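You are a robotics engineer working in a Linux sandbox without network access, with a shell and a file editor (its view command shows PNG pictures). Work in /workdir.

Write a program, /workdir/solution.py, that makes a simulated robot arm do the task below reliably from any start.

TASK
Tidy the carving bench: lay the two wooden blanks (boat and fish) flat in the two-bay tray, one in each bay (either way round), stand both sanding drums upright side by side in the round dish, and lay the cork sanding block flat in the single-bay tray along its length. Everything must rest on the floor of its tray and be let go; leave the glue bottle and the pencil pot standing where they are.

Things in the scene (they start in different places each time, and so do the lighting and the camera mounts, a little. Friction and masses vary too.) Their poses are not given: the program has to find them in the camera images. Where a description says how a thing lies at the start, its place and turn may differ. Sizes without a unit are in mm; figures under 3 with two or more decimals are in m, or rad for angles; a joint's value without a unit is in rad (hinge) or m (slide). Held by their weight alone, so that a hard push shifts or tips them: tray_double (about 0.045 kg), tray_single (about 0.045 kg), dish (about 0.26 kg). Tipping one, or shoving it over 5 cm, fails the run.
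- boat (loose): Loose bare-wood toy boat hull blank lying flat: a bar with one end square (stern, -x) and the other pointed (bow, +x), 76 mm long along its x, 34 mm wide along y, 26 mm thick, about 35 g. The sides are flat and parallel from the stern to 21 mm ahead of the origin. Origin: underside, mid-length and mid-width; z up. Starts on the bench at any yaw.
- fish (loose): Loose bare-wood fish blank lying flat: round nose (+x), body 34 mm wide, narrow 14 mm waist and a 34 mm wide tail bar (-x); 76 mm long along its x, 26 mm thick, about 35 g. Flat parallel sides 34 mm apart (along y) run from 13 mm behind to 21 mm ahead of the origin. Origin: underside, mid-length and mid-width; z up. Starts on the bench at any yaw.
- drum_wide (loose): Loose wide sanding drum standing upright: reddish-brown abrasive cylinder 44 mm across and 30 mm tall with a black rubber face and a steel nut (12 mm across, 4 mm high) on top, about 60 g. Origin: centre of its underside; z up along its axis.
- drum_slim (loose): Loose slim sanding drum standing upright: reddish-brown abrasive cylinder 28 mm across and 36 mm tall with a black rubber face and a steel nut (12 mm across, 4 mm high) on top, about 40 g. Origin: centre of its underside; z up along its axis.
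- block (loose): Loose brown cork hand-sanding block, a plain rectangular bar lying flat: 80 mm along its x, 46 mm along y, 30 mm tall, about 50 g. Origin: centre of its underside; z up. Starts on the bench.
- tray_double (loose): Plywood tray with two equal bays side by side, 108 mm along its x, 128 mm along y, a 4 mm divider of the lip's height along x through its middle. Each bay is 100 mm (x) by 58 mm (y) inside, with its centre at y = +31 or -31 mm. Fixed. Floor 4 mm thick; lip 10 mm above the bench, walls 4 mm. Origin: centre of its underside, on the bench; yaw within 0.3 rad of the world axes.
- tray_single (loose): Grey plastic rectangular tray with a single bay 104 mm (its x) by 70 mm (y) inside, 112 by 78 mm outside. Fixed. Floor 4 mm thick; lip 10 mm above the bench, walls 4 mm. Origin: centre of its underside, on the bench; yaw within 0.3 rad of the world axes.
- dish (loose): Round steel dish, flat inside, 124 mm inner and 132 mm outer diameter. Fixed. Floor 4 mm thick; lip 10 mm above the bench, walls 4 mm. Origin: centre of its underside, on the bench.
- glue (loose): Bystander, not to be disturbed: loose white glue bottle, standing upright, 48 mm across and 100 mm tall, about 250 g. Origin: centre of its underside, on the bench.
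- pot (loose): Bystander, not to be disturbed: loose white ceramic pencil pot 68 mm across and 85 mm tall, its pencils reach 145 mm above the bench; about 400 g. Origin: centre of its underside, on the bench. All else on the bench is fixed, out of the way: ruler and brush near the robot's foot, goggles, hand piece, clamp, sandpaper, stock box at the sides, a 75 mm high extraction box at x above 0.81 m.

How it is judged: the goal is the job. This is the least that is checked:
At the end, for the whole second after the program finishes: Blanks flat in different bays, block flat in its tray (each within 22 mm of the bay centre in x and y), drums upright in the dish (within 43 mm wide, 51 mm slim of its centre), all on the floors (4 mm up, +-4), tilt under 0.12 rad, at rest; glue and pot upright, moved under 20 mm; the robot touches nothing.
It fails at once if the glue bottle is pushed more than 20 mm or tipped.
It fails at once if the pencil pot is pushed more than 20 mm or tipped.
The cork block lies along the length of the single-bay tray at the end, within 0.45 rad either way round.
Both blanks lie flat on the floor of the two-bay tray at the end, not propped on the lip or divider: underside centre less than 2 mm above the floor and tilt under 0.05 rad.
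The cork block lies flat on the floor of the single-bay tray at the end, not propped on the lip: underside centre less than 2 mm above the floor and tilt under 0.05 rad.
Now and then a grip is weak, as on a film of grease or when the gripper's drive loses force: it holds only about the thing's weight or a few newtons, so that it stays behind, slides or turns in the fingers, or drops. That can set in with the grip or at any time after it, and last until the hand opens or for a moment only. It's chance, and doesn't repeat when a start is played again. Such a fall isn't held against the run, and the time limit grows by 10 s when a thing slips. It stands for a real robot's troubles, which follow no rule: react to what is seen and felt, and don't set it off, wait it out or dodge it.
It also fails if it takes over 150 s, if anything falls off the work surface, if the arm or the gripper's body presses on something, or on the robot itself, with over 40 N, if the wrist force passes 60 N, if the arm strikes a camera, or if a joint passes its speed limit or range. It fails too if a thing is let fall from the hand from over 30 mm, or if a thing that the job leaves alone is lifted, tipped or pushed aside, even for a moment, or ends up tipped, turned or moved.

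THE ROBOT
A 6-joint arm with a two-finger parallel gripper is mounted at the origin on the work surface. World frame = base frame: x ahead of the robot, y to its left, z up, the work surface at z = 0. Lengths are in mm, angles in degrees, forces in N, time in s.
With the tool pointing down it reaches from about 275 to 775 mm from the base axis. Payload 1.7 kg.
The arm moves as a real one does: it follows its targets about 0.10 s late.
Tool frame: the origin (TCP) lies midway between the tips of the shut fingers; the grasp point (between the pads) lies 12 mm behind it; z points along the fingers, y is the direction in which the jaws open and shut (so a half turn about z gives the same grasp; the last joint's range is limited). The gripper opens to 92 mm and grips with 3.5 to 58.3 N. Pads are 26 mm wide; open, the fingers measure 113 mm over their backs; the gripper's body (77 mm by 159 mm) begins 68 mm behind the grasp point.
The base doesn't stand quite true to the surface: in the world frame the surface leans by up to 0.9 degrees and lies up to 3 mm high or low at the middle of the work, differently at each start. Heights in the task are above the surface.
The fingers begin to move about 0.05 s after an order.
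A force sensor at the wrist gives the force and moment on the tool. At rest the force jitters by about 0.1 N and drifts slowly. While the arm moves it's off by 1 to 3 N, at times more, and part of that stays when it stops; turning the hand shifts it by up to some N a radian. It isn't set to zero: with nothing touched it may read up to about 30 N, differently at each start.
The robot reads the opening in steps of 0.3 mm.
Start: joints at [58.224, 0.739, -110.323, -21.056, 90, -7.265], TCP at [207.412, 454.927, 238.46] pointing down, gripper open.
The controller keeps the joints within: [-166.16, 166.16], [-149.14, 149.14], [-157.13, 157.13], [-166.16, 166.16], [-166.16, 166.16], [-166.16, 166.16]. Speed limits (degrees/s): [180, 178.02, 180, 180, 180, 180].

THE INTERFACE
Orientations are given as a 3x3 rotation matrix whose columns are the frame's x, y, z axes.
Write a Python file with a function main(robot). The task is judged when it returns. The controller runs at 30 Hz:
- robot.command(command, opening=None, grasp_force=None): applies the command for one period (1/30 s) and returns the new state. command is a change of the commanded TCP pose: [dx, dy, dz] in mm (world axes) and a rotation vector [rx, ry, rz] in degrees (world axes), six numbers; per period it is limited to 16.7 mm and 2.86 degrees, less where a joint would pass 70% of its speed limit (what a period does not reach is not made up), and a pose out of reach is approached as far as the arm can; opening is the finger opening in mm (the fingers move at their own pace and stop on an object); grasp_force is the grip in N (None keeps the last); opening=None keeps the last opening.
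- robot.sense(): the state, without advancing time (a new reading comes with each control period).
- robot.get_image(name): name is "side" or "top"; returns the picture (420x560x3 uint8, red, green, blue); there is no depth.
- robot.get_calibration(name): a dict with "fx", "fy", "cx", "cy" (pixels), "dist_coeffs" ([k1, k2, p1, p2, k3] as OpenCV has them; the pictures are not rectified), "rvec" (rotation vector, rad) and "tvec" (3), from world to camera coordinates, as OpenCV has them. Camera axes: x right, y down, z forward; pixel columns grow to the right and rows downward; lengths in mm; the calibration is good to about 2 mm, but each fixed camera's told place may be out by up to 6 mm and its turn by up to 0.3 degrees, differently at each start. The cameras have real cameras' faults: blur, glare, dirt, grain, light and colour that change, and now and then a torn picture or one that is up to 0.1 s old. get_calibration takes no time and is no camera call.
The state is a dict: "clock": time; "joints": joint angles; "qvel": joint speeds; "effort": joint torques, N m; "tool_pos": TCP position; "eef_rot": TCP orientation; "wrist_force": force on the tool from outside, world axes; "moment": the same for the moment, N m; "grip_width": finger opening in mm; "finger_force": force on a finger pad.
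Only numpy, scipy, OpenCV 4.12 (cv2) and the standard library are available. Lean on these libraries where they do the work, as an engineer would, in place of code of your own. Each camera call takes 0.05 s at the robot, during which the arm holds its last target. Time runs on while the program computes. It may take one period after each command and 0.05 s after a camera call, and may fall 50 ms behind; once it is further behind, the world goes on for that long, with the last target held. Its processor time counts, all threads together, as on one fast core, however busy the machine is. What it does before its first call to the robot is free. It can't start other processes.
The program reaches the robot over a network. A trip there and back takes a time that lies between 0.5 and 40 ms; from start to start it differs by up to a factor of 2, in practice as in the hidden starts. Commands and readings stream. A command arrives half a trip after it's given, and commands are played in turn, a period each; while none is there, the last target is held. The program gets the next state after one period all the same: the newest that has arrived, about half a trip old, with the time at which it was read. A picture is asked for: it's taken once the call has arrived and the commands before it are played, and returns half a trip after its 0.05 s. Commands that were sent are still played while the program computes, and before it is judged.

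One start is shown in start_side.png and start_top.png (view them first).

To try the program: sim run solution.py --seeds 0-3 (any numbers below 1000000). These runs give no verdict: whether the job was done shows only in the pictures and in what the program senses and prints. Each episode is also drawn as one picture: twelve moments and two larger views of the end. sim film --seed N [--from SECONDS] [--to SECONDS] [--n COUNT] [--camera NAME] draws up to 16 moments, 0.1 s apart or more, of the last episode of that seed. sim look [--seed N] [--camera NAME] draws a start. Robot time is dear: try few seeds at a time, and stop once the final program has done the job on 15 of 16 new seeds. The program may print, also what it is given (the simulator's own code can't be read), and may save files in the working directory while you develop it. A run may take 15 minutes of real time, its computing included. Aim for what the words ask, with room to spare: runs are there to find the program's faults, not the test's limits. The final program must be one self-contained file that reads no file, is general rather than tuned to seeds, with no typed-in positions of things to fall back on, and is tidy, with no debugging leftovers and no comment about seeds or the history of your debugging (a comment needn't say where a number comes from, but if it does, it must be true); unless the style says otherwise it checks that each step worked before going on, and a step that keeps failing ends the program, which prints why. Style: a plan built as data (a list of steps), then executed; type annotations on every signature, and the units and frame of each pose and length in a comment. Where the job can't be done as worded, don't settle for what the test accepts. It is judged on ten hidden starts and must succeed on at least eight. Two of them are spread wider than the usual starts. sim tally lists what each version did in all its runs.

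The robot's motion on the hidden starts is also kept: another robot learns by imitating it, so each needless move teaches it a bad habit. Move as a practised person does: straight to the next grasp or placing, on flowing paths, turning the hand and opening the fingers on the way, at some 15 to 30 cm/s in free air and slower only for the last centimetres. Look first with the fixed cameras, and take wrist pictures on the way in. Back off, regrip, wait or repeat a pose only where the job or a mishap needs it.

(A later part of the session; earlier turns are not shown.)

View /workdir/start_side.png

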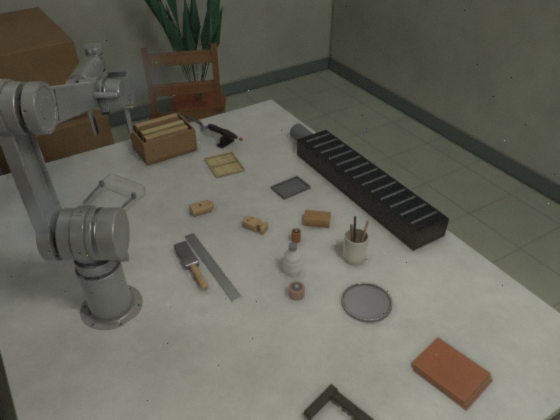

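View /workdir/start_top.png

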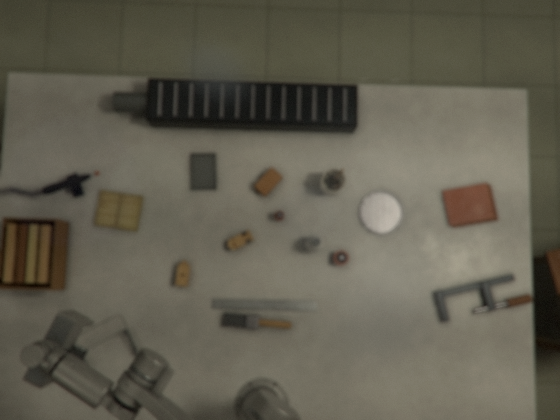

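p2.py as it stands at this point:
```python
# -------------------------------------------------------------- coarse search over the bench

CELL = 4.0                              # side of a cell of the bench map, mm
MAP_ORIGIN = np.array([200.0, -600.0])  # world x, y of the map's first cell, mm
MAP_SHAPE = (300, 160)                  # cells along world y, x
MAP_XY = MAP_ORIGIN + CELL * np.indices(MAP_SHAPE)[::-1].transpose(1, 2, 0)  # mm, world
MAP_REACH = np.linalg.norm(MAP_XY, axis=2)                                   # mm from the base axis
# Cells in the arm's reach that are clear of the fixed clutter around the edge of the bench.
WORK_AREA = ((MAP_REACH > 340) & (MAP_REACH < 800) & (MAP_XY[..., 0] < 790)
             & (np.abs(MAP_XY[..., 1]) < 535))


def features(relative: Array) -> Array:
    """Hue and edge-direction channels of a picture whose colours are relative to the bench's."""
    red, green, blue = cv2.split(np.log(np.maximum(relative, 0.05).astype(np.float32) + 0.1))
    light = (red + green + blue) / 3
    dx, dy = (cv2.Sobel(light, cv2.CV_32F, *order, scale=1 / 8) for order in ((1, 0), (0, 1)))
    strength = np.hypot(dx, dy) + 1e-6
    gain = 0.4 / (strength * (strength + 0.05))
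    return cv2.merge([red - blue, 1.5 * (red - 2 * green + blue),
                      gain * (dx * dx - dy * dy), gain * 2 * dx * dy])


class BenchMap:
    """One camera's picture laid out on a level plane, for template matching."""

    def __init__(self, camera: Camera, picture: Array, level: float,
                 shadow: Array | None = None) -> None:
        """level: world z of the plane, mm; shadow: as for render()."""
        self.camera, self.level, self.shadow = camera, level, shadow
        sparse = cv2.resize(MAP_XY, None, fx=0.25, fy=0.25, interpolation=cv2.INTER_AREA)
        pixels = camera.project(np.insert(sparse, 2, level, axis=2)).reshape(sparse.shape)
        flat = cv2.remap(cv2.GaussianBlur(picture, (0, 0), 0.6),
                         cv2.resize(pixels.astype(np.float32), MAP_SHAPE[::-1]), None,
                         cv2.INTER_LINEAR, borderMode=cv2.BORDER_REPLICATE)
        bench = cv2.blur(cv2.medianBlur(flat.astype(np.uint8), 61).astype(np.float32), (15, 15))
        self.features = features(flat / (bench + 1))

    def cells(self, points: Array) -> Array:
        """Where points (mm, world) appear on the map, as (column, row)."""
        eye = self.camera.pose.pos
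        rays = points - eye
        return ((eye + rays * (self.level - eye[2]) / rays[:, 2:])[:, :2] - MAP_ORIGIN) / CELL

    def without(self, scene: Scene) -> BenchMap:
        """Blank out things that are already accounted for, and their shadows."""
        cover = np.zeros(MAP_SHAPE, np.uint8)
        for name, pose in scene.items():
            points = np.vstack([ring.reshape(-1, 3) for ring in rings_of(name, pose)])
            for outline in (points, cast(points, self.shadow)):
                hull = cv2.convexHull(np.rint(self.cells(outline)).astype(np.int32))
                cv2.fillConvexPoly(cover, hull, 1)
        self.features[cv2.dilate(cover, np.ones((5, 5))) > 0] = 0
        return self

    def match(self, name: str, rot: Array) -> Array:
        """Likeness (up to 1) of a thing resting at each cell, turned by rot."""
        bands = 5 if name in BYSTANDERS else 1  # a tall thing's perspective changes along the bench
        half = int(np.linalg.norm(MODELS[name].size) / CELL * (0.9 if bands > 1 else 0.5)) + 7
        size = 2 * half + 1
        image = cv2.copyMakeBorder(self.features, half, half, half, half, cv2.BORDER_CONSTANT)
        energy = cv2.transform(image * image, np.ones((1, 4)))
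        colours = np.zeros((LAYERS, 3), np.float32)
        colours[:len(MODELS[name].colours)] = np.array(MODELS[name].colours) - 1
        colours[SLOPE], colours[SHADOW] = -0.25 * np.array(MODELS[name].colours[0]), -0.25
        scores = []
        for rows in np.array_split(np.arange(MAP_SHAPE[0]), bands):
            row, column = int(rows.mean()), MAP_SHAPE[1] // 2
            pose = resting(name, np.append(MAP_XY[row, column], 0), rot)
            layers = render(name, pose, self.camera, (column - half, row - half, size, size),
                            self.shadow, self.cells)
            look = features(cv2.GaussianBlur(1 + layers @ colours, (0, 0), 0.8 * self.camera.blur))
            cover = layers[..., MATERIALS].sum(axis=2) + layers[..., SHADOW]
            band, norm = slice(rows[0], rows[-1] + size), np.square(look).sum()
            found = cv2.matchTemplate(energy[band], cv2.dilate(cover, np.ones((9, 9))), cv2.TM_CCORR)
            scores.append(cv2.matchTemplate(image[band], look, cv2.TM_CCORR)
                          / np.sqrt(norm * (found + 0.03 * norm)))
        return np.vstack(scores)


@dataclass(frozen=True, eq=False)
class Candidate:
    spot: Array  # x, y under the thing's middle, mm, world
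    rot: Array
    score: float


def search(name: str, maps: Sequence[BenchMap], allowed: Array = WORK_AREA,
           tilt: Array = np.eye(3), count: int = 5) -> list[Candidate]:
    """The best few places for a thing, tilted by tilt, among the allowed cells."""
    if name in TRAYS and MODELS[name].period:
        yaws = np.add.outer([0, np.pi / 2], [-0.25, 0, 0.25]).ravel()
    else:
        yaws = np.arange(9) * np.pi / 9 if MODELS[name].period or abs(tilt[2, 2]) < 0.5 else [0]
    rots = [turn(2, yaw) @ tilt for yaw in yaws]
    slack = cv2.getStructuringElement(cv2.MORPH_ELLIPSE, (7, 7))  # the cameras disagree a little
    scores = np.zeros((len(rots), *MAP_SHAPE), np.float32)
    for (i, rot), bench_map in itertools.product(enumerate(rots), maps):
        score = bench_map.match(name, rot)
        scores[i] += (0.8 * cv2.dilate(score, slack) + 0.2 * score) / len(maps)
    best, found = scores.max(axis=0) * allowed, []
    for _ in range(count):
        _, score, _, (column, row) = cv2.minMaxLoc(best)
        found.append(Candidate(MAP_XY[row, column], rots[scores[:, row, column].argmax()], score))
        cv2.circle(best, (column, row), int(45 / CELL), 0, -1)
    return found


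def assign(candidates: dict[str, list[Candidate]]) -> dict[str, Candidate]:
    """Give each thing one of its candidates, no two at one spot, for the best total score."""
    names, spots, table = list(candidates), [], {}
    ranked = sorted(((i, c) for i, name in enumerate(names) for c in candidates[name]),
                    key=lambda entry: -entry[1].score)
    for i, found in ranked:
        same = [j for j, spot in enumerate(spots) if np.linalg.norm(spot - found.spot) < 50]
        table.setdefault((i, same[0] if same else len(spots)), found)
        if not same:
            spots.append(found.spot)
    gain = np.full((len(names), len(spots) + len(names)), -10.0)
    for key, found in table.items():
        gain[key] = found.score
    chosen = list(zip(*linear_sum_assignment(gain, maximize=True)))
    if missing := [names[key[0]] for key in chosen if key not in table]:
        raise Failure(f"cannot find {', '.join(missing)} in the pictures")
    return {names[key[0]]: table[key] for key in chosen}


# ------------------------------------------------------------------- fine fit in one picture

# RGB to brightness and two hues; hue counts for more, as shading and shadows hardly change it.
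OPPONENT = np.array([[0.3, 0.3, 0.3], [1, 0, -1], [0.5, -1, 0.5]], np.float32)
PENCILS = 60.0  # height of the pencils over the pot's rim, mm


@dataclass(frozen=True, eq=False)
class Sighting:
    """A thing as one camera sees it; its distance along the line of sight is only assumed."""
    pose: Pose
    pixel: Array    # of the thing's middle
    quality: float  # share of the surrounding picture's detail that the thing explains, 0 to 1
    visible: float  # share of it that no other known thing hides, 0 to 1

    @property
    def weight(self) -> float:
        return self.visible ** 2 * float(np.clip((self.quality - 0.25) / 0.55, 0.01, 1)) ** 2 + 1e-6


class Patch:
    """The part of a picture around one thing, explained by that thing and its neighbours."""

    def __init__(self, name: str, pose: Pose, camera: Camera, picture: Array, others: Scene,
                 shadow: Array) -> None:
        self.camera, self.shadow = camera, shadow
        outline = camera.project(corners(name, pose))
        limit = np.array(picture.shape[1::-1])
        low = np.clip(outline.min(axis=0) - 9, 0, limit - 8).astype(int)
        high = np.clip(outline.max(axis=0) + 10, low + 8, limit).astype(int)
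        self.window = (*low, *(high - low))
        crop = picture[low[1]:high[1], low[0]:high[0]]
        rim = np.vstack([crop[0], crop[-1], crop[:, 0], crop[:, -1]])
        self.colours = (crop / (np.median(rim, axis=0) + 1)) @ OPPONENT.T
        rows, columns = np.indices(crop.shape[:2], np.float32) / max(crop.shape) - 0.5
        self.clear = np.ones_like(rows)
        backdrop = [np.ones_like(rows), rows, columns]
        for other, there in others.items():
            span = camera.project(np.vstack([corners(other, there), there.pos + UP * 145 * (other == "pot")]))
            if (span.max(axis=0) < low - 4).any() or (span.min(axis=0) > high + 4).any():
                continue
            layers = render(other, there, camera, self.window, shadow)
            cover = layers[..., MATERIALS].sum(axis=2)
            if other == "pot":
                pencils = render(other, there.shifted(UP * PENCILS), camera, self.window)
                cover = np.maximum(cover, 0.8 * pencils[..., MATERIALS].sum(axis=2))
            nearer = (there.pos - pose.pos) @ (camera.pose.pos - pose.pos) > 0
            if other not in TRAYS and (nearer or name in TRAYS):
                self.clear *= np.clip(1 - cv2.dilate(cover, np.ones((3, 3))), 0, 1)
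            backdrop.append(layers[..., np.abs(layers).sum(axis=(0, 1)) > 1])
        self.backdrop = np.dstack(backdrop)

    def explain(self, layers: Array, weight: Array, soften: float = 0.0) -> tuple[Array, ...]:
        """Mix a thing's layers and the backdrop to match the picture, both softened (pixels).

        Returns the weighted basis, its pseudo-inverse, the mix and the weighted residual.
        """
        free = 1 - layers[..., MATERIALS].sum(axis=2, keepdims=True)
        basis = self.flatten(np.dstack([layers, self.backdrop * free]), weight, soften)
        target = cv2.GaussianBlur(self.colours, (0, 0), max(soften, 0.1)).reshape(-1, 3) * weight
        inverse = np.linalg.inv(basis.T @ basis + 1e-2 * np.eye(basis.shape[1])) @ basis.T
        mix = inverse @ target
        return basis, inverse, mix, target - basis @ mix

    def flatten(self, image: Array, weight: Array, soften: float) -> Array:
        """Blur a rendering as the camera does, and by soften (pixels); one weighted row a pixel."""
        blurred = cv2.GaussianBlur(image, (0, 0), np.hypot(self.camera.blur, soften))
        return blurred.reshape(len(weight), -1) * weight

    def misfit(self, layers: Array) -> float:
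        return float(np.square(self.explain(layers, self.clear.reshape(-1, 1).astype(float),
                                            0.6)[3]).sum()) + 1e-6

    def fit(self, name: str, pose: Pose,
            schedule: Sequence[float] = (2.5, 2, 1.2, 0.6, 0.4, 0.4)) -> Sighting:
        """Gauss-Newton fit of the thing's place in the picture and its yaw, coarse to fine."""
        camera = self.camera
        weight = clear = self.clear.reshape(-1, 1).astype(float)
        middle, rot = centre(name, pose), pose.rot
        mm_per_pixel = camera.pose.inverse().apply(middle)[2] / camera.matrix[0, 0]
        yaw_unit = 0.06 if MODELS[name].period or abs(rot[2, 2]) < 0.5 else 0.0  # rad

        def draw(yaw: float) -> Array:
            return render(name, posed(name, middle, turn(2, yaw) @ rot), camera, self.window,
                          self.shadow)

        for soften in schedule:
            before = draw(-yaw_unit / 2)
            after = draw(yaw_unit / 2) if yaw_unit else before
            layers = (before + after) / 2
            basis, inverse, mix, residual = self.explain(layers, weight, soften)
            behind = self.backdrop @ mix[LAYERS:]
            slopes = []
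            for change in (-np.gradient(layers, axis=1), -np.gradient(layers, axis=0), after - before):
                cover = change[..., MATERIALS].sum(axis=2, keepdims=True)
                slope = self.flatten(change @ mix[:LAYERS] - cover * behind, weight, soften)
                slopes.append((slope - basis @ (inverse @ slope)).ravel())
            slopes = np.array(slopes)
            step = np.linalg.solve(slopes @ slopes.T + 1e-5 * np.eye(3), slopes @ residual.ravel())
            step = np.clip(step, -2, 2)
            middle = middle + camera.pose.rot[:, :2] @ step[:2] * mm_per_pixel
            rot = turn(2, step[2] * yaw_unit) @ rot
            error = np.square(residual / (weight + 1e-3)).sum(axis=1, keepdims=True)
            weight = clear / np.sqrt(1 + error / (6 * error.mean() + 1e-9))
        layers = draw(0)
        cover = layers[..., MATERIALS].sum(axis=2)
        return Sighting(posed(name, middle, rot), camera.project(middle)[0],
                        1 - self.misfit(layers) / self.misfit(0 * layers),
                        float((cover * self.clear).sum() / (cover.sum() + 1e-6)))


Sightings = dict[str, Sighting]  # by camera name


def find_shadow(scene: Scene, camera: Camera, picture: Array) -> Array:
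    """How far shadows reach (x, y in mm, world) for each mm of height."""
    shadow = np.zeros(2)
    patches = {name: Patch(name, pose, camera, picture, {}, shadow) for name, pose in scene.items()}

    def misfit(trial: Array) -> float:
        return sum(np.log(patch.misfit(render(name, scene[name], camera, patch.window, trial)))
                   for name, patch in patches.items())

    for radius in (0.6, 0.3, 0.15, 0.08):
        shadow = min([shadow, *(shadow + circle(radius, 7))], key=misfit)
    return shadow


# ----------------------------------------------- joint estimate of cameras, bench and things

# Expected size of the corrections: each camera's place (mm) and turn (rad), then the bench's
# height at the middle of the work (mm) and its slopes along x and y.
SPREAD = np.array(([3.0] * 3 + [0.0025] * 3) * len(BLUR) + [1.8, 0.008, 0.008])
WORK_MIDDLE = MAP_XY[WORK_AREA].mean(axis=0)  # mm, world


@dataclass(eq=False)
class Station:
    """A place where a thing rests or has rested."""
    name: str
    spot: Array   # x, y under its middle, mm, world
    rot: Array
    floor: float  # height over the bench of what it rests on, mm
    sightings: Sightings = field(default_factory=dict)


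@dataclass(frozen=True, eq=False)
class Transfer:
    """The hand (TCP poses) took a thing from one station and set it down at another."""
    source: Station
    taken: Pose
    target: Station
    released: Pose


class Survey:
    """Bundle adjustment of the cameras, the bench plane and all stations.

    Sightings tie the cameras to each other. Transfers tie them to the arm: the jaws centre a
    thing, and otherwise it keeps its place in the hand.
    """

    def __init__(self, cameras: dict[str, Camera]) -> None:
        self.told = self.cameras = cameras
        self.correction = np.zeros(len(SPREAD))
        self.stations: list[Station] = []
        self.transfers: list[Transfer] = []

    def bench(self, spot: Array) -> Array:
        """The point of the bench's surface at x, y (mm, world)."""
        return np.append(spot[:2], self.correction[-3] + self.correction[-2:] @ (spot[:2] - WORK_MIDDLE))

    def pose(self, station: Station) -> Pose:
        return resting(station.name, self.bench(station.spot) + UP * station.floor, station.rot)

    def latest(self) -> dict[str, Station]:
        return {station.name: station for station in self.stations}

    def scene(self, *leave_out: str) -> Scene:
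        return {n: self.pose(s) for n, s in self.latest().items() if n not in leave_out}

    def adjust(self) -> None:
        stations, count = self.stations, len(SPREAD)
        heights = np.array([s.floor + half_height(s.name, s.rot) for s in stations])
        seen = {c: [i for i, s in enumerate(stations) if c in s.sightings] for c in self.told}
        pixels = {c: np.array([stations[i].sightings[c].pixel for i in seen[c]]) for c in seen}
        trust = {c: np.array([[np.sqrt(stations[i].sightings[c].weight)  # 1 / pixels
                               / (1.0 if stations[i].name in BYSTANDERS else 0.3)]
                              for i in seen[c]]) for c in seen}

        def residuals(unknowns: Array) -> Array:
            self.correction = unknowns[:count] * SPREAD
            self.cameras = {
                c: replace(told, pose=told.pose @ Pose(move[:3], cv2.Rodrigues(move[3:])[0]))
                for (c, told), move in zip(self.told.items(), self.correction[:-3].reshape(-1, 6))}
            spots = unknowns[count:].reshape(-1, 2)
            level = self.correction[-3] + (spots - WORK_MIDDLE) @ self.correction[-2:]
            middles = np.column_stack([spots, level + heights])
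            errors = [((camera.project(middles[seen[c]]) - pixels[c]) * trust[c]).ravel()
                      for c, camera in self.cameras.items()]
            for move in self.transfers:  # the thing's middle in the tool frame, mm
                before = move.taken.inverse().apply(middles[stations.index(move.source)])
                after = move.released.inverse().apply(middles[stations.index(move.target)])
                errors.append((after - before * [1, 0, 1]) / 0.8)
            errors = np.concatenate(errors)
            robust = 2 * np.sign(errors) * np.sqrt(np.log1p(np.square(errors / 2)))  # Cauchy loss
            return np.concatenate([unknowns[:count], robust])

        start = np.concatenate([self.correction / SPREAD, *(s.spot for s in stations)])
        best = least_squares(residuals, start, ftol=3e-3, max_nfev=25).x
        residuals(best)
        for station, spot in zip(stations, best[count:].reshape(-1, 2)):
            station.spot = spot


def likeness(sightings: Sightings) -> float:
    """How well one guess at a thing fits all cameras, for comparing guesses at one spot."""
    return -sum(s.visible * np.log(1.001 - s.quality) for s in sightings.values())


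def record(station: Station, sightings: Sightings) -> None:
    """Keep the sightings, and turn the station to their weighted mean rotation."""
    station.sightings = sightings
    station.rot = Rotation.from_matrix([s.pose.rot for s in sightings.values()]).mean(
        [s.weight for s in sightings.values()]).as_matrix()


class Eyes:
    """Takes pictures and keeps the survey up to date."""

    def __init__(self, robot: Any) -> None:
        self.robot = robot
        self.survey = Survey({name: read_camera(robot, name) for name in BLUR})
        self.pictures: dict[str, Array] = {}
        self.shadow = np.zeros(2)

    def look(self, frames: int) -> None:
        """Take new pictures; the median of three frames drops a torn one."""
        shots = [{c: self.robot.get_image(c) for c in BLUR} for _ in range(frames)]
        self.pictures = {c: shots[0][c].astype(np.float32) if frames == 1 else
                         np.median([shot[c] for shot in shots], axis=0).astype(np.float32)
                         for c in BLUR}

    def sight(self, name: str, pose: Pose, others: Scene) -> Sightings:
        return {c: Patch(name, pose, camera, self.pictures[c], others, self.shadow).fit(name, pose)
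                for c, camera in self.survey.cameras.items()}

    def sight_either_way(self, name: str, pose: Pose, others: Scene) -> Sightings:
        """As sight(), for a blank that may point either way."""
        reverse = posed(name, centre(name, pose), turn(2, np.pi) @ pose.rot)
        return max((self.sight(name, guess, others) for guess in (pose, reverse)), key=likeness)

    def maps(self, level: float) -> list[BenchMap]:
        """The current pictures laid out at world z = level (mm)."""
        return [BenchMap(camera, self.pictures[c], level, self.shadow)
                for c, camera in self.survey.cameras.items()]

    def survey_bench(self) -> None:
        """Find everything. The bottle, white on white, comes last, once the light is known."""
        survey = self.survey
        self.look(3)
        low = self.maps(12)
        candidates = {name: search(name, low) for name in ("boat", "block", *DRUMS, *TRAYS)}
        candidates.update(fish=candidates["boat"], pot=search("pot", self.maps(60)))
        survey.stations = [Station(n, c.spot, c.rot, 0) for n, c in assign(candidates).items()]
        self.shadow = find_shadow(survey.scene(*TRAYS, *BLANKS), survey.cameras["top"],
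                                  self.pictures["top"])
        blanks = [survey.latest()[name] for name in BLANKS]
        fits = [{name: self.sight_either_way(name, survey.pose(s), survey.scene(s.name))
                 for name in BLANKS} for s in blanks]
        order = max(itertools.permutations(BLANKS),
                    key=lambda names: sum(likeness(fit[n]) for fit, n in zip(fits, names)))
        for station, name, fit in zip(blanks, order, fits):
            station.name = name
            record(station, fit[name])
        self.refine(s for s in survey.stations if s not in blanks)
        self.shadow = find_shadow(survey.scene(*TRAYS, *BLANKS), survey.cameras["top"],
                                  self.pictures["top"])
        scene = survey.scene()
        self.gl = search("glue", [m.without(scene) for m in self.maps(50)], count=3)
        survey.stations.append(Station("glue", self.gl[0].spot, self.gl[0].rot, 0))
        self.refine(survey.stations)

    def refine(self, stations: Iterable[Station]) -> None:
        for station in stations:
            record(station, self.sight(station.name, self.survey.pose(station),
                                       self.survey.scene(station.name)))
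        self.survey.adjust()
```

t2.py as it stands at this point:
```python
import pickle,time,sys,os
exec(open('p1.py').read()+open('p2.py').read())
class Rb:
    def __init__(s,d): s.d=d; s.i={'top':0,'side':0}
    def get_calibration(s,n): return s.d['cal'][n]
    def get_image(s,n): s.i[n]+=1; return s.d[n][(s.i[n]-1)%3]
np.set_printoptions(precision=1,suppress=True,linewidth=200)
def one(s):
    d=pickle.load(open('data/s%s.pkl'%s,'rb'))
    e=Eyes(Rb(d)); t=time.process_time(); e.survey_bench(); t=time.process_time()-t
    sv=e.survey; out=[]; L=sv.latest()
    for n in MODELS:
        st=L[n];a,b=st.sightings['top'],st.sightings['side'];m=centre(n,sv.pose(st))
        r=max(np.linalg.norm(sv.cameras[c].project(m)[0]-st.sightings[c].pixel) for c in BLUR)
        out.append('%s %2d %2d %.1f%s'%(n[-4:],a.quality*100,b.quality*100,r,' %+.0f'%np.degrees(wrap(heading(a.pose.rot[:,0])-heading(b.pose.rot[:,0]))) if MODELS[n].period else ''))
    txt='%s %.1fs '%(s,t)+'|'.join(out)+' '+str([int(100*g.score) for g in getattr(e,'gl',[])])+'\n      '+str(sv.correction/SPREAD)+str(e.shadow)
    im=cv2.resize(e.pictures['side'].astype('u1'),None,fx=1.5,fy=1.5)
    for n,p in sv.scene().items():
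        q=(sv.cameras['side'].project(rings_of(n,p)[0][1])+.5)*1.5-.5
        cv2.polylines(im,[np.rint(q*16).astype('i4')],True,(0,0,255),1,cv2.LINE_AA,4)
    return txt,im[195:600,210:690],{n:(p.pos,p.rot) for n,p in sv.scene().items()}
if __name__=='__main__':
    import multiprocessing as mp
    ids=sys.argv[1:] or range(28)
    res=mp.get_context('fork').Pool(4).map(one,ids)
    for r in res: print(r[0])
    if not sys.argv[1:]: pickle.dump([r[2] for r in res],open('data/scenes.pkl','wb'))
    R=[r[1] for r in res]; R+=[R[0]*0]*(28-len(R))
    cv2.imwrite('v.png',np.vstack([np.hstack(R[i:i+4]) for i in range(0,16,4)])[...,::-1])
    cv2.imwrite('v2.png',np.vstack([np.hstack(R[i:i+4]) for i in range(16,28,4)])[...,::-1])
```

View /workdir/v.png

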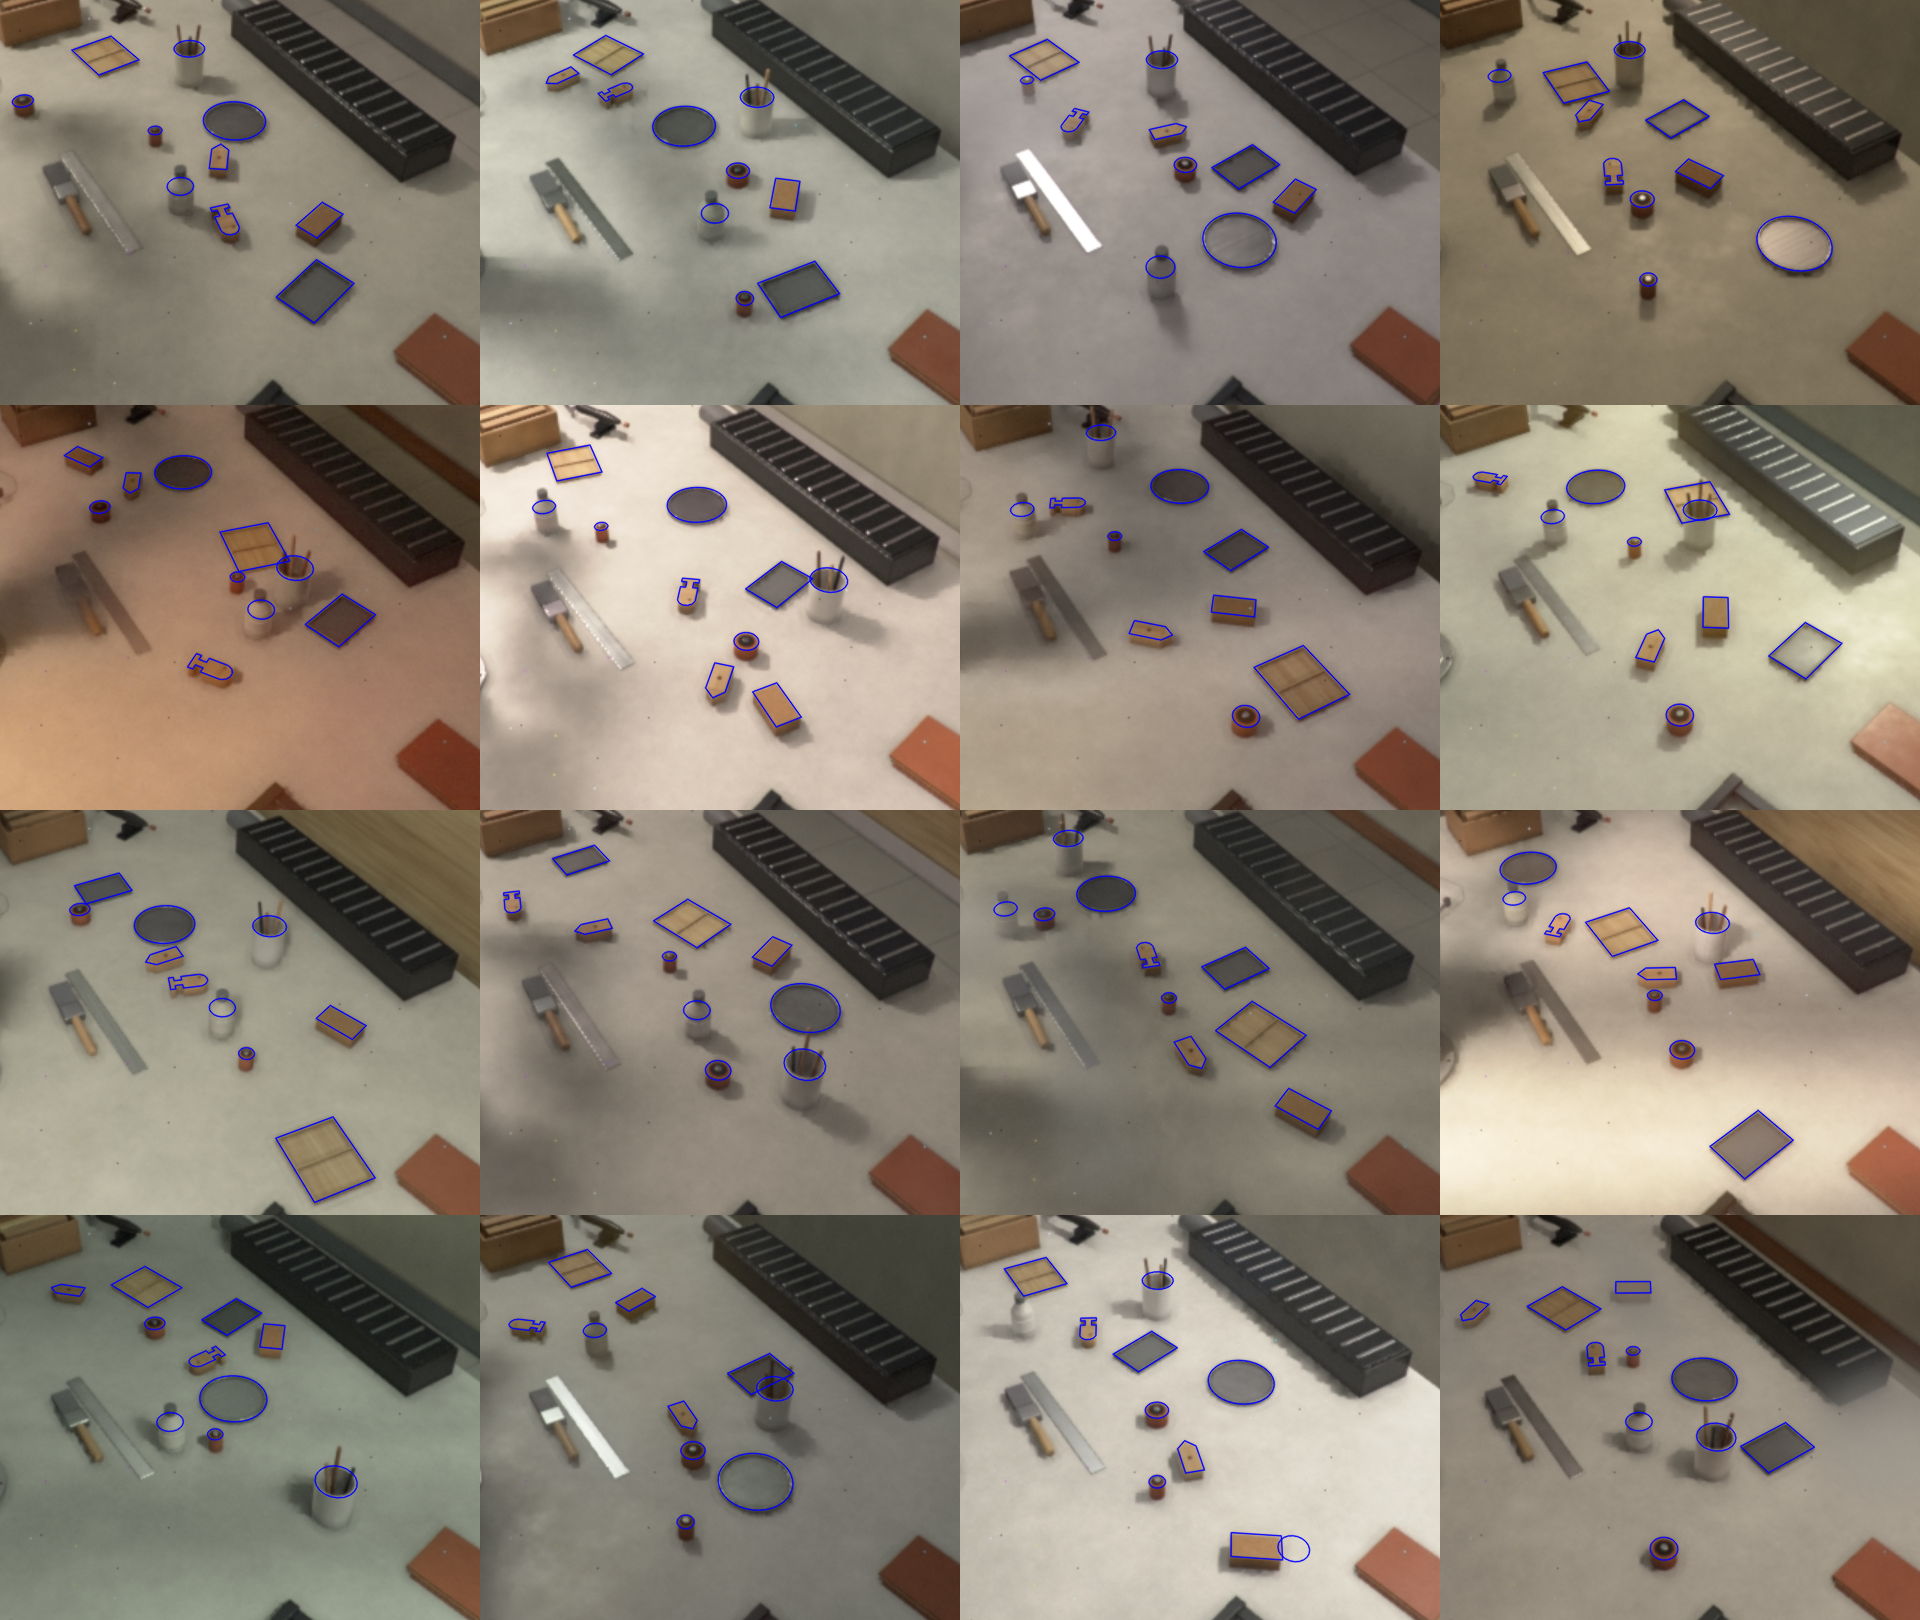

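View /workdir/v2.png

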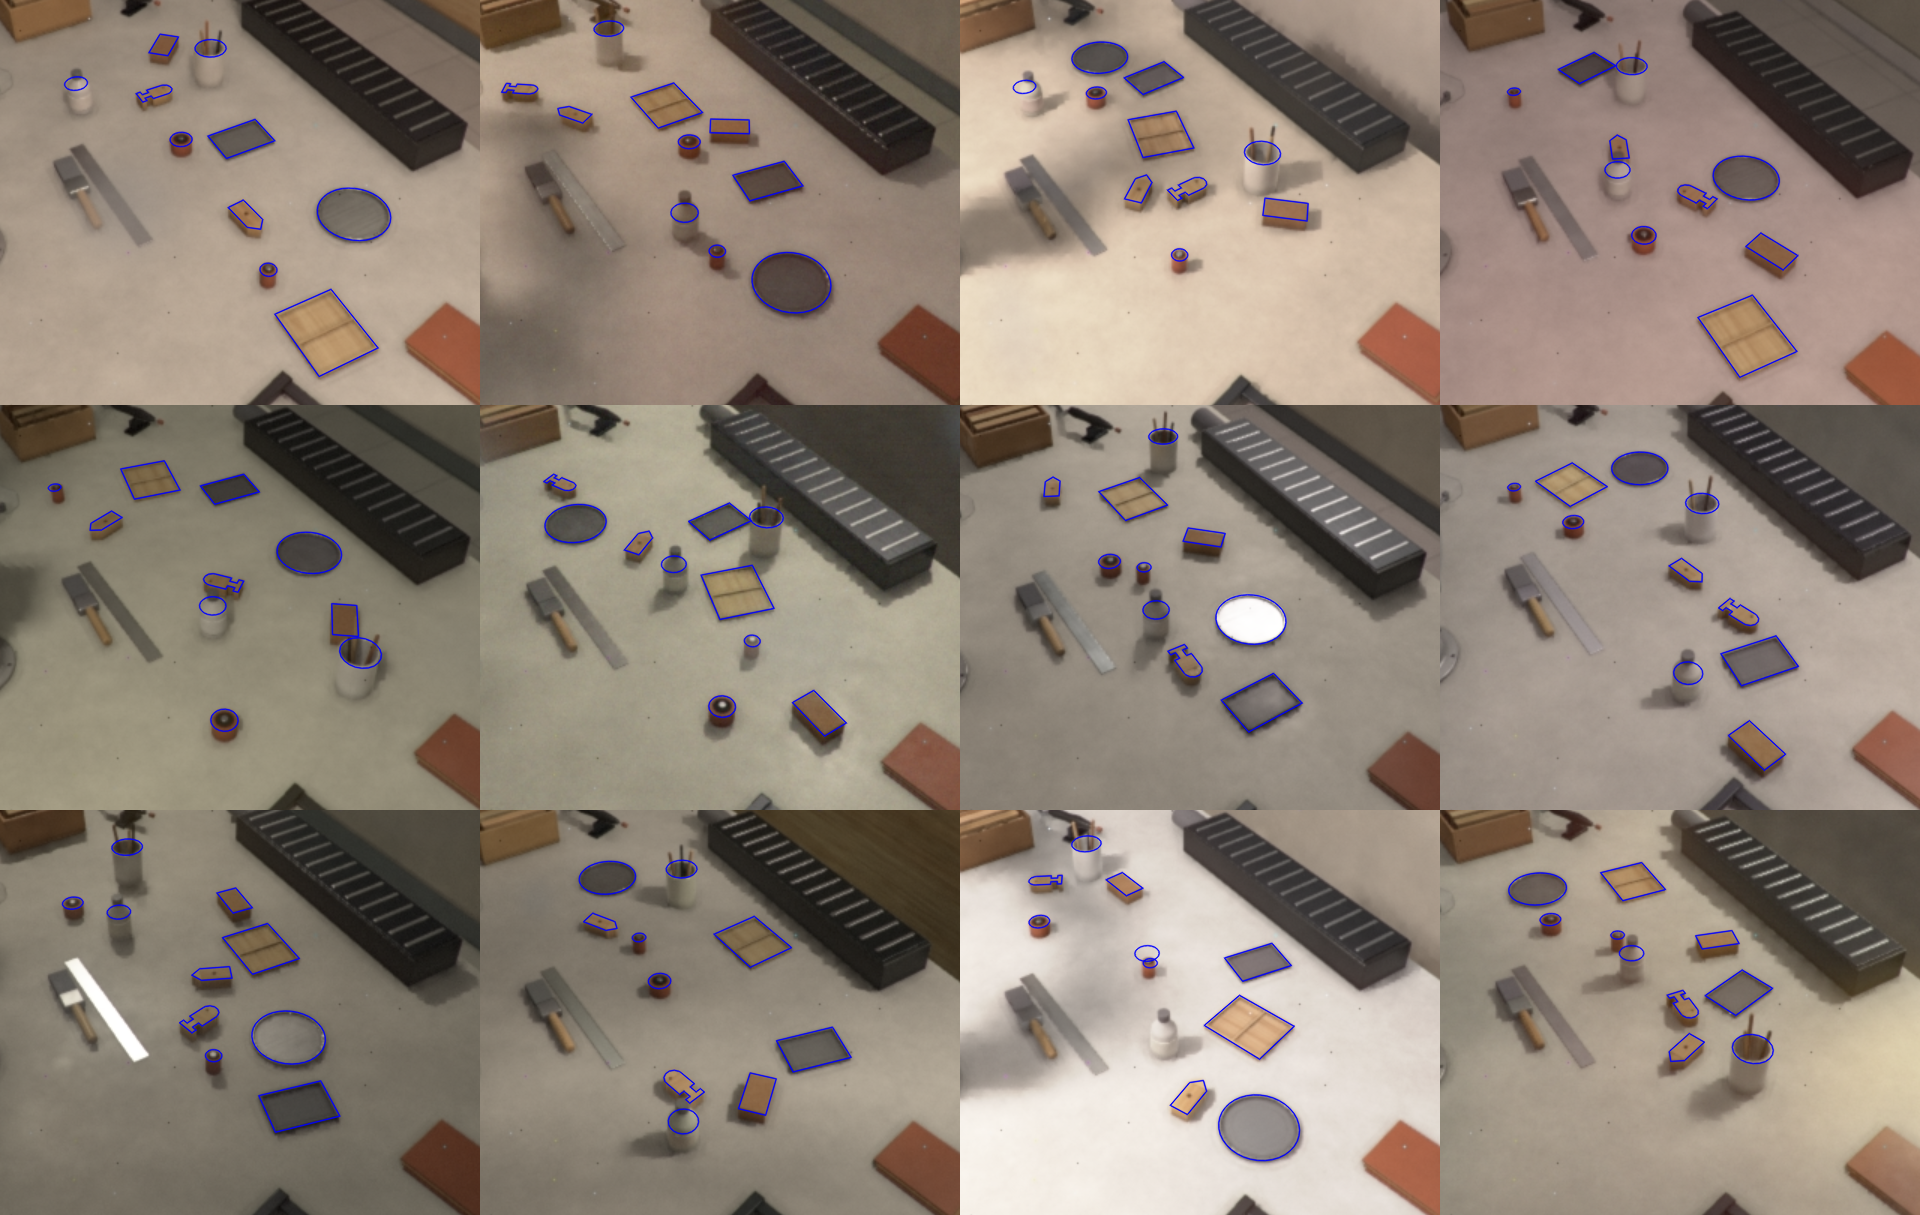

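```bash
cd /workdir; python3 - <<'E'
s=open('p2.py').read()
s=s.replace('''        self.gl = search("glue", [m.without(scene) for m in self.maps(50)], count=3)
        survey.stations.append(Station("glue", self.gl[0].spot, self.gl[0].rot, 0))
        self.refine(survey.stations)
''','''        found = search("glue", [m.without(scene) for m in self.maps(50)],
                       WORK_AREA & away_from(scene, 30), count=4)
        bottles = {Station("glue", c.spot, c.rot, 0): c.score for c in found}
        self.gl = [(int(100*v), round(likeness(self.sight("glue", survey.pose(s), scene)),1).item()) for s,v in bottles.items()] #DBG
        survey.stations.append(max(bottles, key=lambda s: bottles[s] + 0.1 * likeness(
            self.sight("glue", survey.pose(s), scene))))
        self.refine(survey.stations)
''')
s=s.replace('''def assign(''','''def away_from(scene: Scene, margin: float) -> Array:
    """Cells over margin (mm) outside the largest circle within each thing's footprint."""
    return np.all([np.linalg.norm(MAP_XY - pose.pos[:2], axis=2)
                   > min(MODELS[name].size[:2]) / 2 + margin for name, pose in scene.items()], axis=0)


def assign(''')
s=s.replace('''    def misfit(self, layers: Array) -> float:
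        return float(np.square(self.explain(layers, self.clear.reshape(-1, 1).astype(float),
                                            0.6)[3]).sum()) + 1e-6
''','''    def around(self, layers: Array, margin: float) -> Array:
        """Weights of the unhidden pixels within margin (pixels) of a rendered thing."""
        outside = (layers[..., MATERIALS].sum(axis=2) < 0.5).astype(np.uint8)
        distance = cv2.distanceTransform(outside, cv2.DIST_L2, 3)
        return (self.clear * np.clip(margin + 1 - distance, 0, 1)).reshape(-1, 1).astype(float)

    def misfit(self, layers: Array, weight: Array) -> float:
        return float(np.square(self.explain(layers, weight, 0.6)[3]).sum()) + 1e-3
''')
s=s.replace('''        weight = clear = self.clear.reshape(-1, 1).astype(float)
''','''        inlier = 1.0
''').replace('''            basis, inverse, mix, residual = self.explain''','''            weight = inlier * self.around(layers, 2.5 + 1.5 * camera.blur + 2 * soften)
            basis, inverse, mix, residual = self.explain''').replace('''            weight = clear / np.sqrt(1 + error / (6 * error.mean() + 1e-9))
        layers = draw(0)
''','''            inlier = 1 / np.sqrt(1 + error * weight.sum() / (6 * error.sum() + 1e-9))
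        layers = draw(0)
        weight = self.around(layers, 3 + 1.5 * camera.blur)
''').replace('1 - self.misfit(layers) / self.misfit(0 * layers),','max(0.0, 1 - self.misfit(layers, weight) / self.misfit(0 * layers, weight)),')
s=s.replace('''np.log(patch.misfit(render(name, scene[name], camera, patch.window, trial)))
''','''np.log(patch.misfit(render(name, scene[name], camera, patch.window, trial),
                                       np.ones((patch.clear.size, 1))))
''')
open('p2.py','w').write(s)
s=open('t2.py').read().replace("[int(100*g.score) for g in getattr(e,'gl',[])]","getattr(e,'gl',[])").replace("+'\\n      '+str(sv.correction/SPREAD)+str(e.shadow)","")
open('t2.py','w').write(s)
E
OPENBLAS_NUM_THREADS=1 python3 t2.py
cat > probe.py <<'E'
import numpy as np,pickle
def main(robot):
    L=[]
    for i in range(150):
        w=np.sin(np.pi*min(i,135)/135)**2
        L.append(robot.command([4*w,-7*w,3*w*np.sin(i/15),1.5*w*np.sin(i/9),1.5*w*np.cos(i/13),-.5*w],opening=0 if 20<i<80 else 92,grasp_force=25))
    pickle.dump(L,open('/workdir/data/probe.pkl','wb'))
E
sim run probe.py --seeds 0; python3 - <<'E'
import pickle,numpy as np
from scipy.optimize import least_squares
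from scipy.spatial.transform import Rotation as Ro
np.set_printoptions(precision=2,suppress=True,linewidth=170)
L=pickle.load(open('/workdir/data/probe.pkl','rb'))
print(np.array([[s['grip_width'],s['finger_force']] for s in L[18:115]]).T)
q=np.radians([s['joints'] for s in L]);P=np.array([s['tool_pos'] for s in L]);R=np.array([s['eef_rot'] for s in L])
print(np.degrees(q[::15]))
er=np.c_[np.cos(q[:,0]),np.sin(q[:,0]),0*q[:,0]];et=np.c_[-np.sin(q[:,0]),np.cos(q[:,0]),0*q[:,0]];ez=er*0+[0,0,1]
for s2 in(1,-1):
 for s3 in (1,-1):
  for s4 in(1,-1):
    a=s2*q[:,1];b=a+s3*q[:,2];c=b+s4*q[:,3]
    B=[er,et,ez,R[:,:,2]]
    for t in(a,b,c): B+=[er*np.sin(t)[:,None]+ez*np.cos(t)[:,None],er*np.cos(t)[:,None]-ez*np.sin(t)[:,None]]
    A=np.stack(B,-1).reshape(-1,len(B));x=np.linalg.lstsq(A,P.ravel())[0];print(s2,s3,s4,x,np.std(A@x-P.ravel()))
print(np.c_[np.degrees(q),(R[:,:,2]*er).sum(1),(R[:,:,2]*et).sum(1)][::15])
E
```

```text
0 3.7s boat 86 95 0.1 -1|fish 93 94 0.2 +2|lock 98 95 0.2 -2|wide 96 97 0.1|slim 97 98 0.2|uble 96 96 0.1 +1|ngle 98 96 0.2 -0|dish 89 96 0.2|glue 90 88 0.2|pot 95 83 0.5 [(46, 4.5), (24, 1.2), (23, 1.4), (22, 1.3)]
1 3.2s boat 96 96 0.1 +1|fish 92 94 0.1 +1|lock 97 96 0.4 +0|wide 98 97 0.1|slim 97 96 0.3|uble 93 94 0.1 +1|ngle 98 96 0.4 +0|dish 92 97 0.4|glue 86 85 3.1|pot 94 79 0.2 [(44, 3.9), (25, 1.6), (20, 3.1), (20, 1.3)]
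2 3.9s boat 96 96 0.0 -0|fish 93 92 0.2 -1|lock 97 96 0.1 -2|wide 98 97 0.3|slim 93 95 0.2|uble 95 96 0.2 -0|ngle 98 97 0.1 -1|dish 97 75 0.0|glue 91 93 0.6|pot 95 85 0.5 [(54, 5.3), (32, 1.4), (32, 0.8), (31, 1.7)]
3 3.3s boat 97 95 0.0 -3|fish 96 94 0.2 +1|lock 97 95 0.1 +0|wide 98 96 0.2|slim 98 97 0.1|uble 94 95 0.2 -1|ngle 98 94 0.3 -1|dish 95 85 0.2|glue 92 87 0.8|pot 95 86 0.4 [(44, 4.6), (30, 2.3), (26, 0.9), (26, 2.9)]
4 3.9s boat 96 97 0.1 +1|fish 92 94 0.2 +0|lock 95 94 0.1 -3|wide 99 98 0.1|slim 97 97 0.2|uble 97 95 0.1 +0|ngle 97 95 0.6 +0|dish 91 97 0.7|glue 89 82 0.5|pot 90 70 0.7 [(34, 3.9), (24, 1.5), (19, 0.9), (18, 0.1)]
5 3.3s boat 94 95 0.1 +1|fish 96 96 0.2 +2|lock 98 96 0.4 +0|wide 98 97 0.2|slim 98 96 0.3|uble 74 72 0.9 -1|ngle 99 97 0.1 -1|dish 97 98 0.2|glue 95 92 0.1|pot 91 78 0.4 [(48, 5.6), (29, 1.3), (28, 1.3), (26, 1.5)]
6 3.9s boat 95 94 0.0 -0|fish 81 88 0.2 +0|lock 97 96 0.4 -0|wide 98 97 0.3|slim 97 97 0.4|uble 97 94 0.1 +0|ngle 98 98 0.1 +0|dish 84 96 0.2|glue 83 83 0.4|pot 89 37 3.7 [(24, 3.6), (20, 0.5), (19, 2.1), (17, 0.1)]
7 3.0s boat 97 97 0.2 +1|fish 94 93 0.2 +2|lock 97 96 0.1 +0|wide 98 97 0.1|slim 97 98 0.2|uble 91 91 0.5 -1|ngle 99 89 0.2 -1|dish 94 98 0.2|glue 93 90 0.4|pot 97 84 0.4 [(39, 5.0), (27, 0.9), (26, 1.0), (21, 1.7)]
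8 3.1s boat 97 94 0.3 -0|fish 92 93 0.3 +2|lock 97 96 0.1 -0|wide 95 97 0.1|slim 99 97 0.4|uble 96 95 0.3 +0|ngle 97 99 0.2 +0|dish 93 96 0.2|glue 97 83 0.4|pot 96 72 0.4 [(51, 5.4), (37, 2.4), (23, 2.0), (20, 3.4)]
9 3.0s boat 93 94 0.3 +1|fish 93 95 0.1 -1|lock 97 96 0.4 -1|wide 97 97 0.2|slim 98 97 0.3|uble 96 96 0.1 +0|ngle 97 98 0.6 +0|dish 95 95 0.3|glue 94 88 0.1|pot 89 83 0.3 [(59, 5.0), (26, 1.8), (24, 1.3), (23, 2.9)]
10 3.2s boat 97 94 0.1 -1|fish 92 94 0.2 -3|lock 97 95 0.3 -0|wide 96 93 0.3|slim 98 97 0.4|uble 96 93 0.2 +0|ngle 98 97 0.1 +2|dish 91 95 0.3|glue 95 84 0.7|pot 89 56 0.7 [(34, 4.9), (23, 1.4), (19, 1.6), (18, 0.9)]
11 2.9s boat 94 94 0.2 -4|fish 94 95 0.3 +1|lock 95 95 0.1 +2|wide 98 98 0.4|slim 98 97 0.3|uble 92 96 0.3 -1|ngle 94 98 0.2 -1|dish 74 94 0.3|glue 87 70 0.6|pot 93 71 0.8 [(40, 3.3), (22, 1.0), (21, 1.2), (20, 1.8)]
12 3.2s boat 96 96 0.4 -1|fish 96 95 0.2 -1|lock 97 95 0.0 -0|wide 98 97 0.2|slim 97 97 0.2|uble 96 96 0.1 -1|ngle 98 98 0.3 -1|dish 71 90 0.2|glue 97 87 0.7|pot 95 70 0.3 [(46, 5.9), (26, 1.5), (23, 2.2), (22, 2.2)]
13 3.6s boat 96 97 0.3 -1|fish 94 97 0.1 +2|lock 97 96 0.0 -0|wide 98 97 0.1|slim 95 97 0.2|uble 77 76 0.2 -0|ngle 98 99 0.3 +0|dish 89 76 0.3|glue 94 94 1.0|pot 94 86 0.4 [(59, 5.9), (27, 1.4), (23, 1.5), (22, 1.2)]
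14 3.3s boat 97 96 0.1 +1|fish 93 96 0.2 +1|lock 96 95 0.3 +1|wide 98 98 0.1|slim 98 97 0.3|uble 94 88 0.1 +0|ngle 96 98 0.2 -0|dish 80 98 0.3|glue 67 39 3.4|pot 91 74 0.2 [(25, 1.6), (25, 1.3), (23, 1.3), (22, 0.6)]
15 2.9s boat 94 95 0.2 +1|fish 94 93 0.2 +1|lock 97 95 0.1 -1|wide 97 96 0.0|slim 98 98 0.1|uble 98 98 0.1 +0|ngle 97 97 0.3 +0|dish 83 98 0.3|glue 98 89 0.6|pot 96 86 0.2 [(49, 6.2), (24, 1.2), (21, 0.6), (19, 1.2)]
16 2.8s boat 97 96 0.1 +0|fish 95 95 0.0 +1|lock 96 97 0.1 -0|wide 98 98 0.1|slim 96 98 0.4|uble 97 95 0.5 -0|ngle 98 98 0.2 -0|dish 76 90 0.3|glue 82 80 1.6|pot 91 62 0.7 [(46, 3.4), (23, 0.9), (22, 3.2), (22, 1.9)]
17 3.3s boat 90 94 0.3 -4|fish 93 95 0.2 -0|lock 98 96 0.2 +0|wide 98 97 0.2|slim 87 95 0.4|uble 97 97 0.1 -1|ngle 98 98 0.1 -0|dish 87 96 1.4|glue 91 94 0.5|pot 94 52 1.4 [(46, 5.3), (21, 2.3), (21, 1.6), (21, 1.7)]
18 3.5s boat 95 93 0.2 +0|fish 95 93 0.1 +2|lock 97 96 0.2 -0|wide 97 97 0.3|slim 98 97 0.1|uble 90 90 0.4 -0|ngle 97 97 0.4 -0|dish 95 96 0.0|glue 77 82 1.3|pot 91 73 0.5 [(29, 3.3), (23, 1.4), (22, -0.0), (21, 2.6)]
19 3.4s boat 97 97 0.4 +0|fish 97 95 0.2 -1|lock 97 96 0.2 -0|wide 98 97 0.2|slim 96 98 0.1|uble 96 95 0.5 -0|ngle 95 96 0.3 -1|dish 90 94 0.2|glue 97 79 0.3|pot 91 65 0.8 [(39, 5.0), (24, 1.2), (23, 0.8), (22, 1.6)]
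20 3.6s boat 87 96 0.9 +3|fish 91 94 0.3 -5|lock 95 97 0.1 +2|wide 97 98 0.1|slim 87 98 1.6|uble 88 97 0.1 -1|ngle 93 99 0.2 -1|dish 50 97 2.0|glue 96 76 0.6|pot 94 68 0.8 [(42, 4.7), (26, 1.6), (23, 0.5), (21, 1.0)]
21 3.7s boat 96 97 0.1 -2|fish 92 94 0.1 +4|lock 97 93 0.2 +2|wide 99 97 0.1|slim 98 97 0.3|uble 94 89 0.1 +1|ngle 98 98 0.4 +1|dish 93 97 0.0|glue 95 90 1.1|pot 96 73 0.3 [(53, 5.5), (26, 2.8), (24, 1.1), (21, 0.9)]
22 2.9s boat 90 94 0.5 -2|fish 73 94 0.5 +3|lock 97 96 0.3 +1|wide 83 97 0.5|slim 94 97 0.5|uble 83 93 0.3 -2|ngle 98 88 0.4 -0|dish 87 99 0.4|glue 96 91 0.4|pot 94 88 0.4 [(60, 5.7), (23, 2.2), (23, 1.9), (23, 0.9)]
23 3.5s boat 96 96 0.1 -1|fish 95 94 0.1 -0|lock 75 92 0.7 -2|wide 98 97 0.0|slim 97 98 0.1|uble 95 96 0.0 -1|ngle 96 96 1.3 -1|dish 93 98 0.0|glue 84 83 0.9|pot 95 83 0.1 [(41, 3.7), (21, 1.7), (21, 1.2), (18, 0.9)]
24 3.4s boat 96 96 0.2 -1|fish 93 92 0.3 -1|lock 97 96 0.1 +3|wide 98 97 0.0|slim 98 97 0.1|uble 97 96 0.2 -0|ngle 98 95 0.2 -0|dish 95 80 0.0|glue 96 93 0.5|pot 94 84 0.1 [(53, 6.1), (33, 5.1), (30, 4.7), (24, 2.1)]
25 3.2s boat 96 95 0.3 -1|fish 93 92 0.3 +1|lock 96 95 0.1 +1|wide 98 97 0.3|slim 98 98 0.2|uble 96 95 0.2 -0|ngle 97 97 0.3 +0|dish 81 95 0.4|glue 87 77 0.2|pot 93 75 0.2 [(41, 3.6), (21, 0.9), (20, 1.1), (19, 1.5)]
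26 3.7s boat 87 88 0.1 -5|fish 92 92 0.2 -1|lock 98 95 0.0 +2|wide 99 97 0.1|slim 95 96 0.3|uble 98 96 0.2 -1|ngle 99 99 0.1 -0|dish 96 94 0.4|glue 86 80 1.3|pot 90 31 4.7 [(26, 3.7), (20, 1.4), (20, 1.1), (20, 0.5)]
27 3.2s boat 97 95 0.2 -1|fish 96 96 0.2 +1|lock 97 96 0.1 +0|wide 97 97 0.1|slim 98 98 0.2|uble 96 95 0.1 -1|ngle 98 97 0.2 -1|dish 91 96 0.3|glue 97 89 0.5|pot 94 83 0.2 [(52, 5.7), (29, 1.7), (27, 3.5), (24, 1.5)]
seed 0: ran (6.32 s)
  peaks (forces smoothed over 0.04 s; joint_speed as a share of its limit): {'wrist_N': 0.53, 'joint_speed': 0.38}
seed 0 drawn, picture: /workdir/pics/film_29_0.png
1 run
[[91.87 91.87 91.87 91.87 91.87 90.11 84.59 77.31 69.28 60.74 52.21 43.42 34.64 25.6  16.82  8.79  4.27  2.01  1.    0.5   0.5   0.5   0.5   0.5   0.5   0.5   0.5
   0.5   0.5   0.5   0.5   0.5   0.5   0.5   0.5   0.5   0.5   0.5   0.5   0.5   0.5   0.5   0.5   0.5   0.5   0.5   0.5   0.5   0.5   0.5   0.5   0.5   0.5   0.5
   0.5   0.5   0.5   0.5   0.5   0.5   0.5   0.5   0.5   0.5   2.26  7.78 15.06 23.09 31.63 40.16 48.94 57.98 66.77 75.55 83.58 87.85 89.86 90.86 91.36 91.61 91.87
  91.87 91.87 91.87 91.87 91.87 91.87 91.87 91.87 91.87 91.87 91.87 91.87 91.87 91.87 91.87 91.87]
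 [ 0.    0.    0.    0.    0.    0.    0.    0.    0.    0.    0.    0.    0.    0.    0.    0.    0.    0.    0.    0.    0.    0.    0.    0.    0.    0.    0.
   0.    0.    0.    0.    0.    0.    0.    0.    0.    0.    0.    0.    0.    0.    0.    0.    0.    0.    0.    0.    0.    0.    0.    0.    0.    0.    0.
   0.    0.    0.    0.    0.    0.    0.    0.    0.    0.    0.    0.    0.    0.    0.    0.    0.    0.    0.    0.    0.    0.    0.    0.    0.    0.    0.
   0.    0.    0.    0.    0.    0.    0.    0.    0.    0.    0.    0.    0.    0.    0.    0.  ]]
[[  58.22    0.76 -110.35  -21.04   90.     -7.27]
 [  57.84    0.37 -110.52  -21.09   90.51   -7.58]
 [  54.56   -4.09 -115.06  -23.56   91.88   -9.23]
 [  53.37   -9.9  -117.62  -20.46   79.17   -7.12]
 [  49.8   -14.4  -125.86  -22.8    62.05   -4.96]
 [  24.59  -18.68 -140.31  -42.97   79.07  -21.3 ]
 [   1.35   -7.93 -126.61  -25.26   94.45  -35.28]
 [  -2.21    3.23 -111.38  -13.02   84.13  -32.38]
 [  -4.7     4.56 -109.86  -15.6    80.94  -31.64]
 [  -6.      4.16 -110.56  -17.28   82.1   -32.68]]
1 1 1 [  47.22   63.03  254.13  222.28   -3.82  850.86  503.31  465.45 -143.87 -188.85] 2.2733074984126054
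1 1 -1 [ 56.29  63.36 303.49 225.04 -88.35 830.26  51.02 290.23 241.84  -4.2 ] 2.237736501567094
1 -1 1 [ -0.    63.24 259.58 224.01 315.61  -0.   313.52   0.   199.34  -0.  ] 1.7569739192339114e-13
1 -1 -1 [  -1.43   63.18  299.84  223.49  316.04    9.33  670.28 -122.41 -119.35  145.81] 1.8246843743274266
-1 1 1 [ 953.37   62.97  640.3   221.7  -308.7    52.82  604.43  400.53 -123.12 -151.25] 2.2494781782146718
-1 1 -1 [ 951.16   62.82  596.13  220.48 -316.78   55.93  238.59  271.49  196.12   10.64] 2.401069618928153
-1 -1 1 [ 956.     62.73  686.19  219.74 -251.81 -996.16  290.11 -189.9   191.05   50.46] 3.2454813242229013
-1 -1 -1 [ 948.96   62.62  641.4   218.79 -156.88 -985.07  696.2  -202.55 -167.72  107.78] 2.941097922269661
[[  58.22    0.76 -110.35  -21.04   90.     -7.27   -0.      0.  ]
 [  57.84    0.37 -110.52  -21.09   90.51   -7.58    0.      0.01]
 [  54.56   -4.09 -115.06  -23.56   91.88   -9.23    0.05    0.03]
 [  53.37   -9.9  -117.62  -20.46   79.17   -7.12    0.05   -0.19]
 [  49.8   -14.4  -125.86  -22.8    62.05   -4.96    0.02   -0.47]
 [  24.59  -18.68 -140.31  -42.97   79.07  -21.3     0.19   -0.19]
 [   1.35   -7.93 -126.61  -25.26   94.45  -35.28   -0.06    0.08]
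 [  -2.21    3.23 -111.38  -13.02   84.13  -32.38   -0.2    -0.1 ]
 [  -4.7     4.56 -109.86  -15.6    80.94  -31.64   -0.15   -0.16]
 [  -6.      4.16 -110.56  -17.28   82.1   -32.68   -0.13   -0.14]]
```

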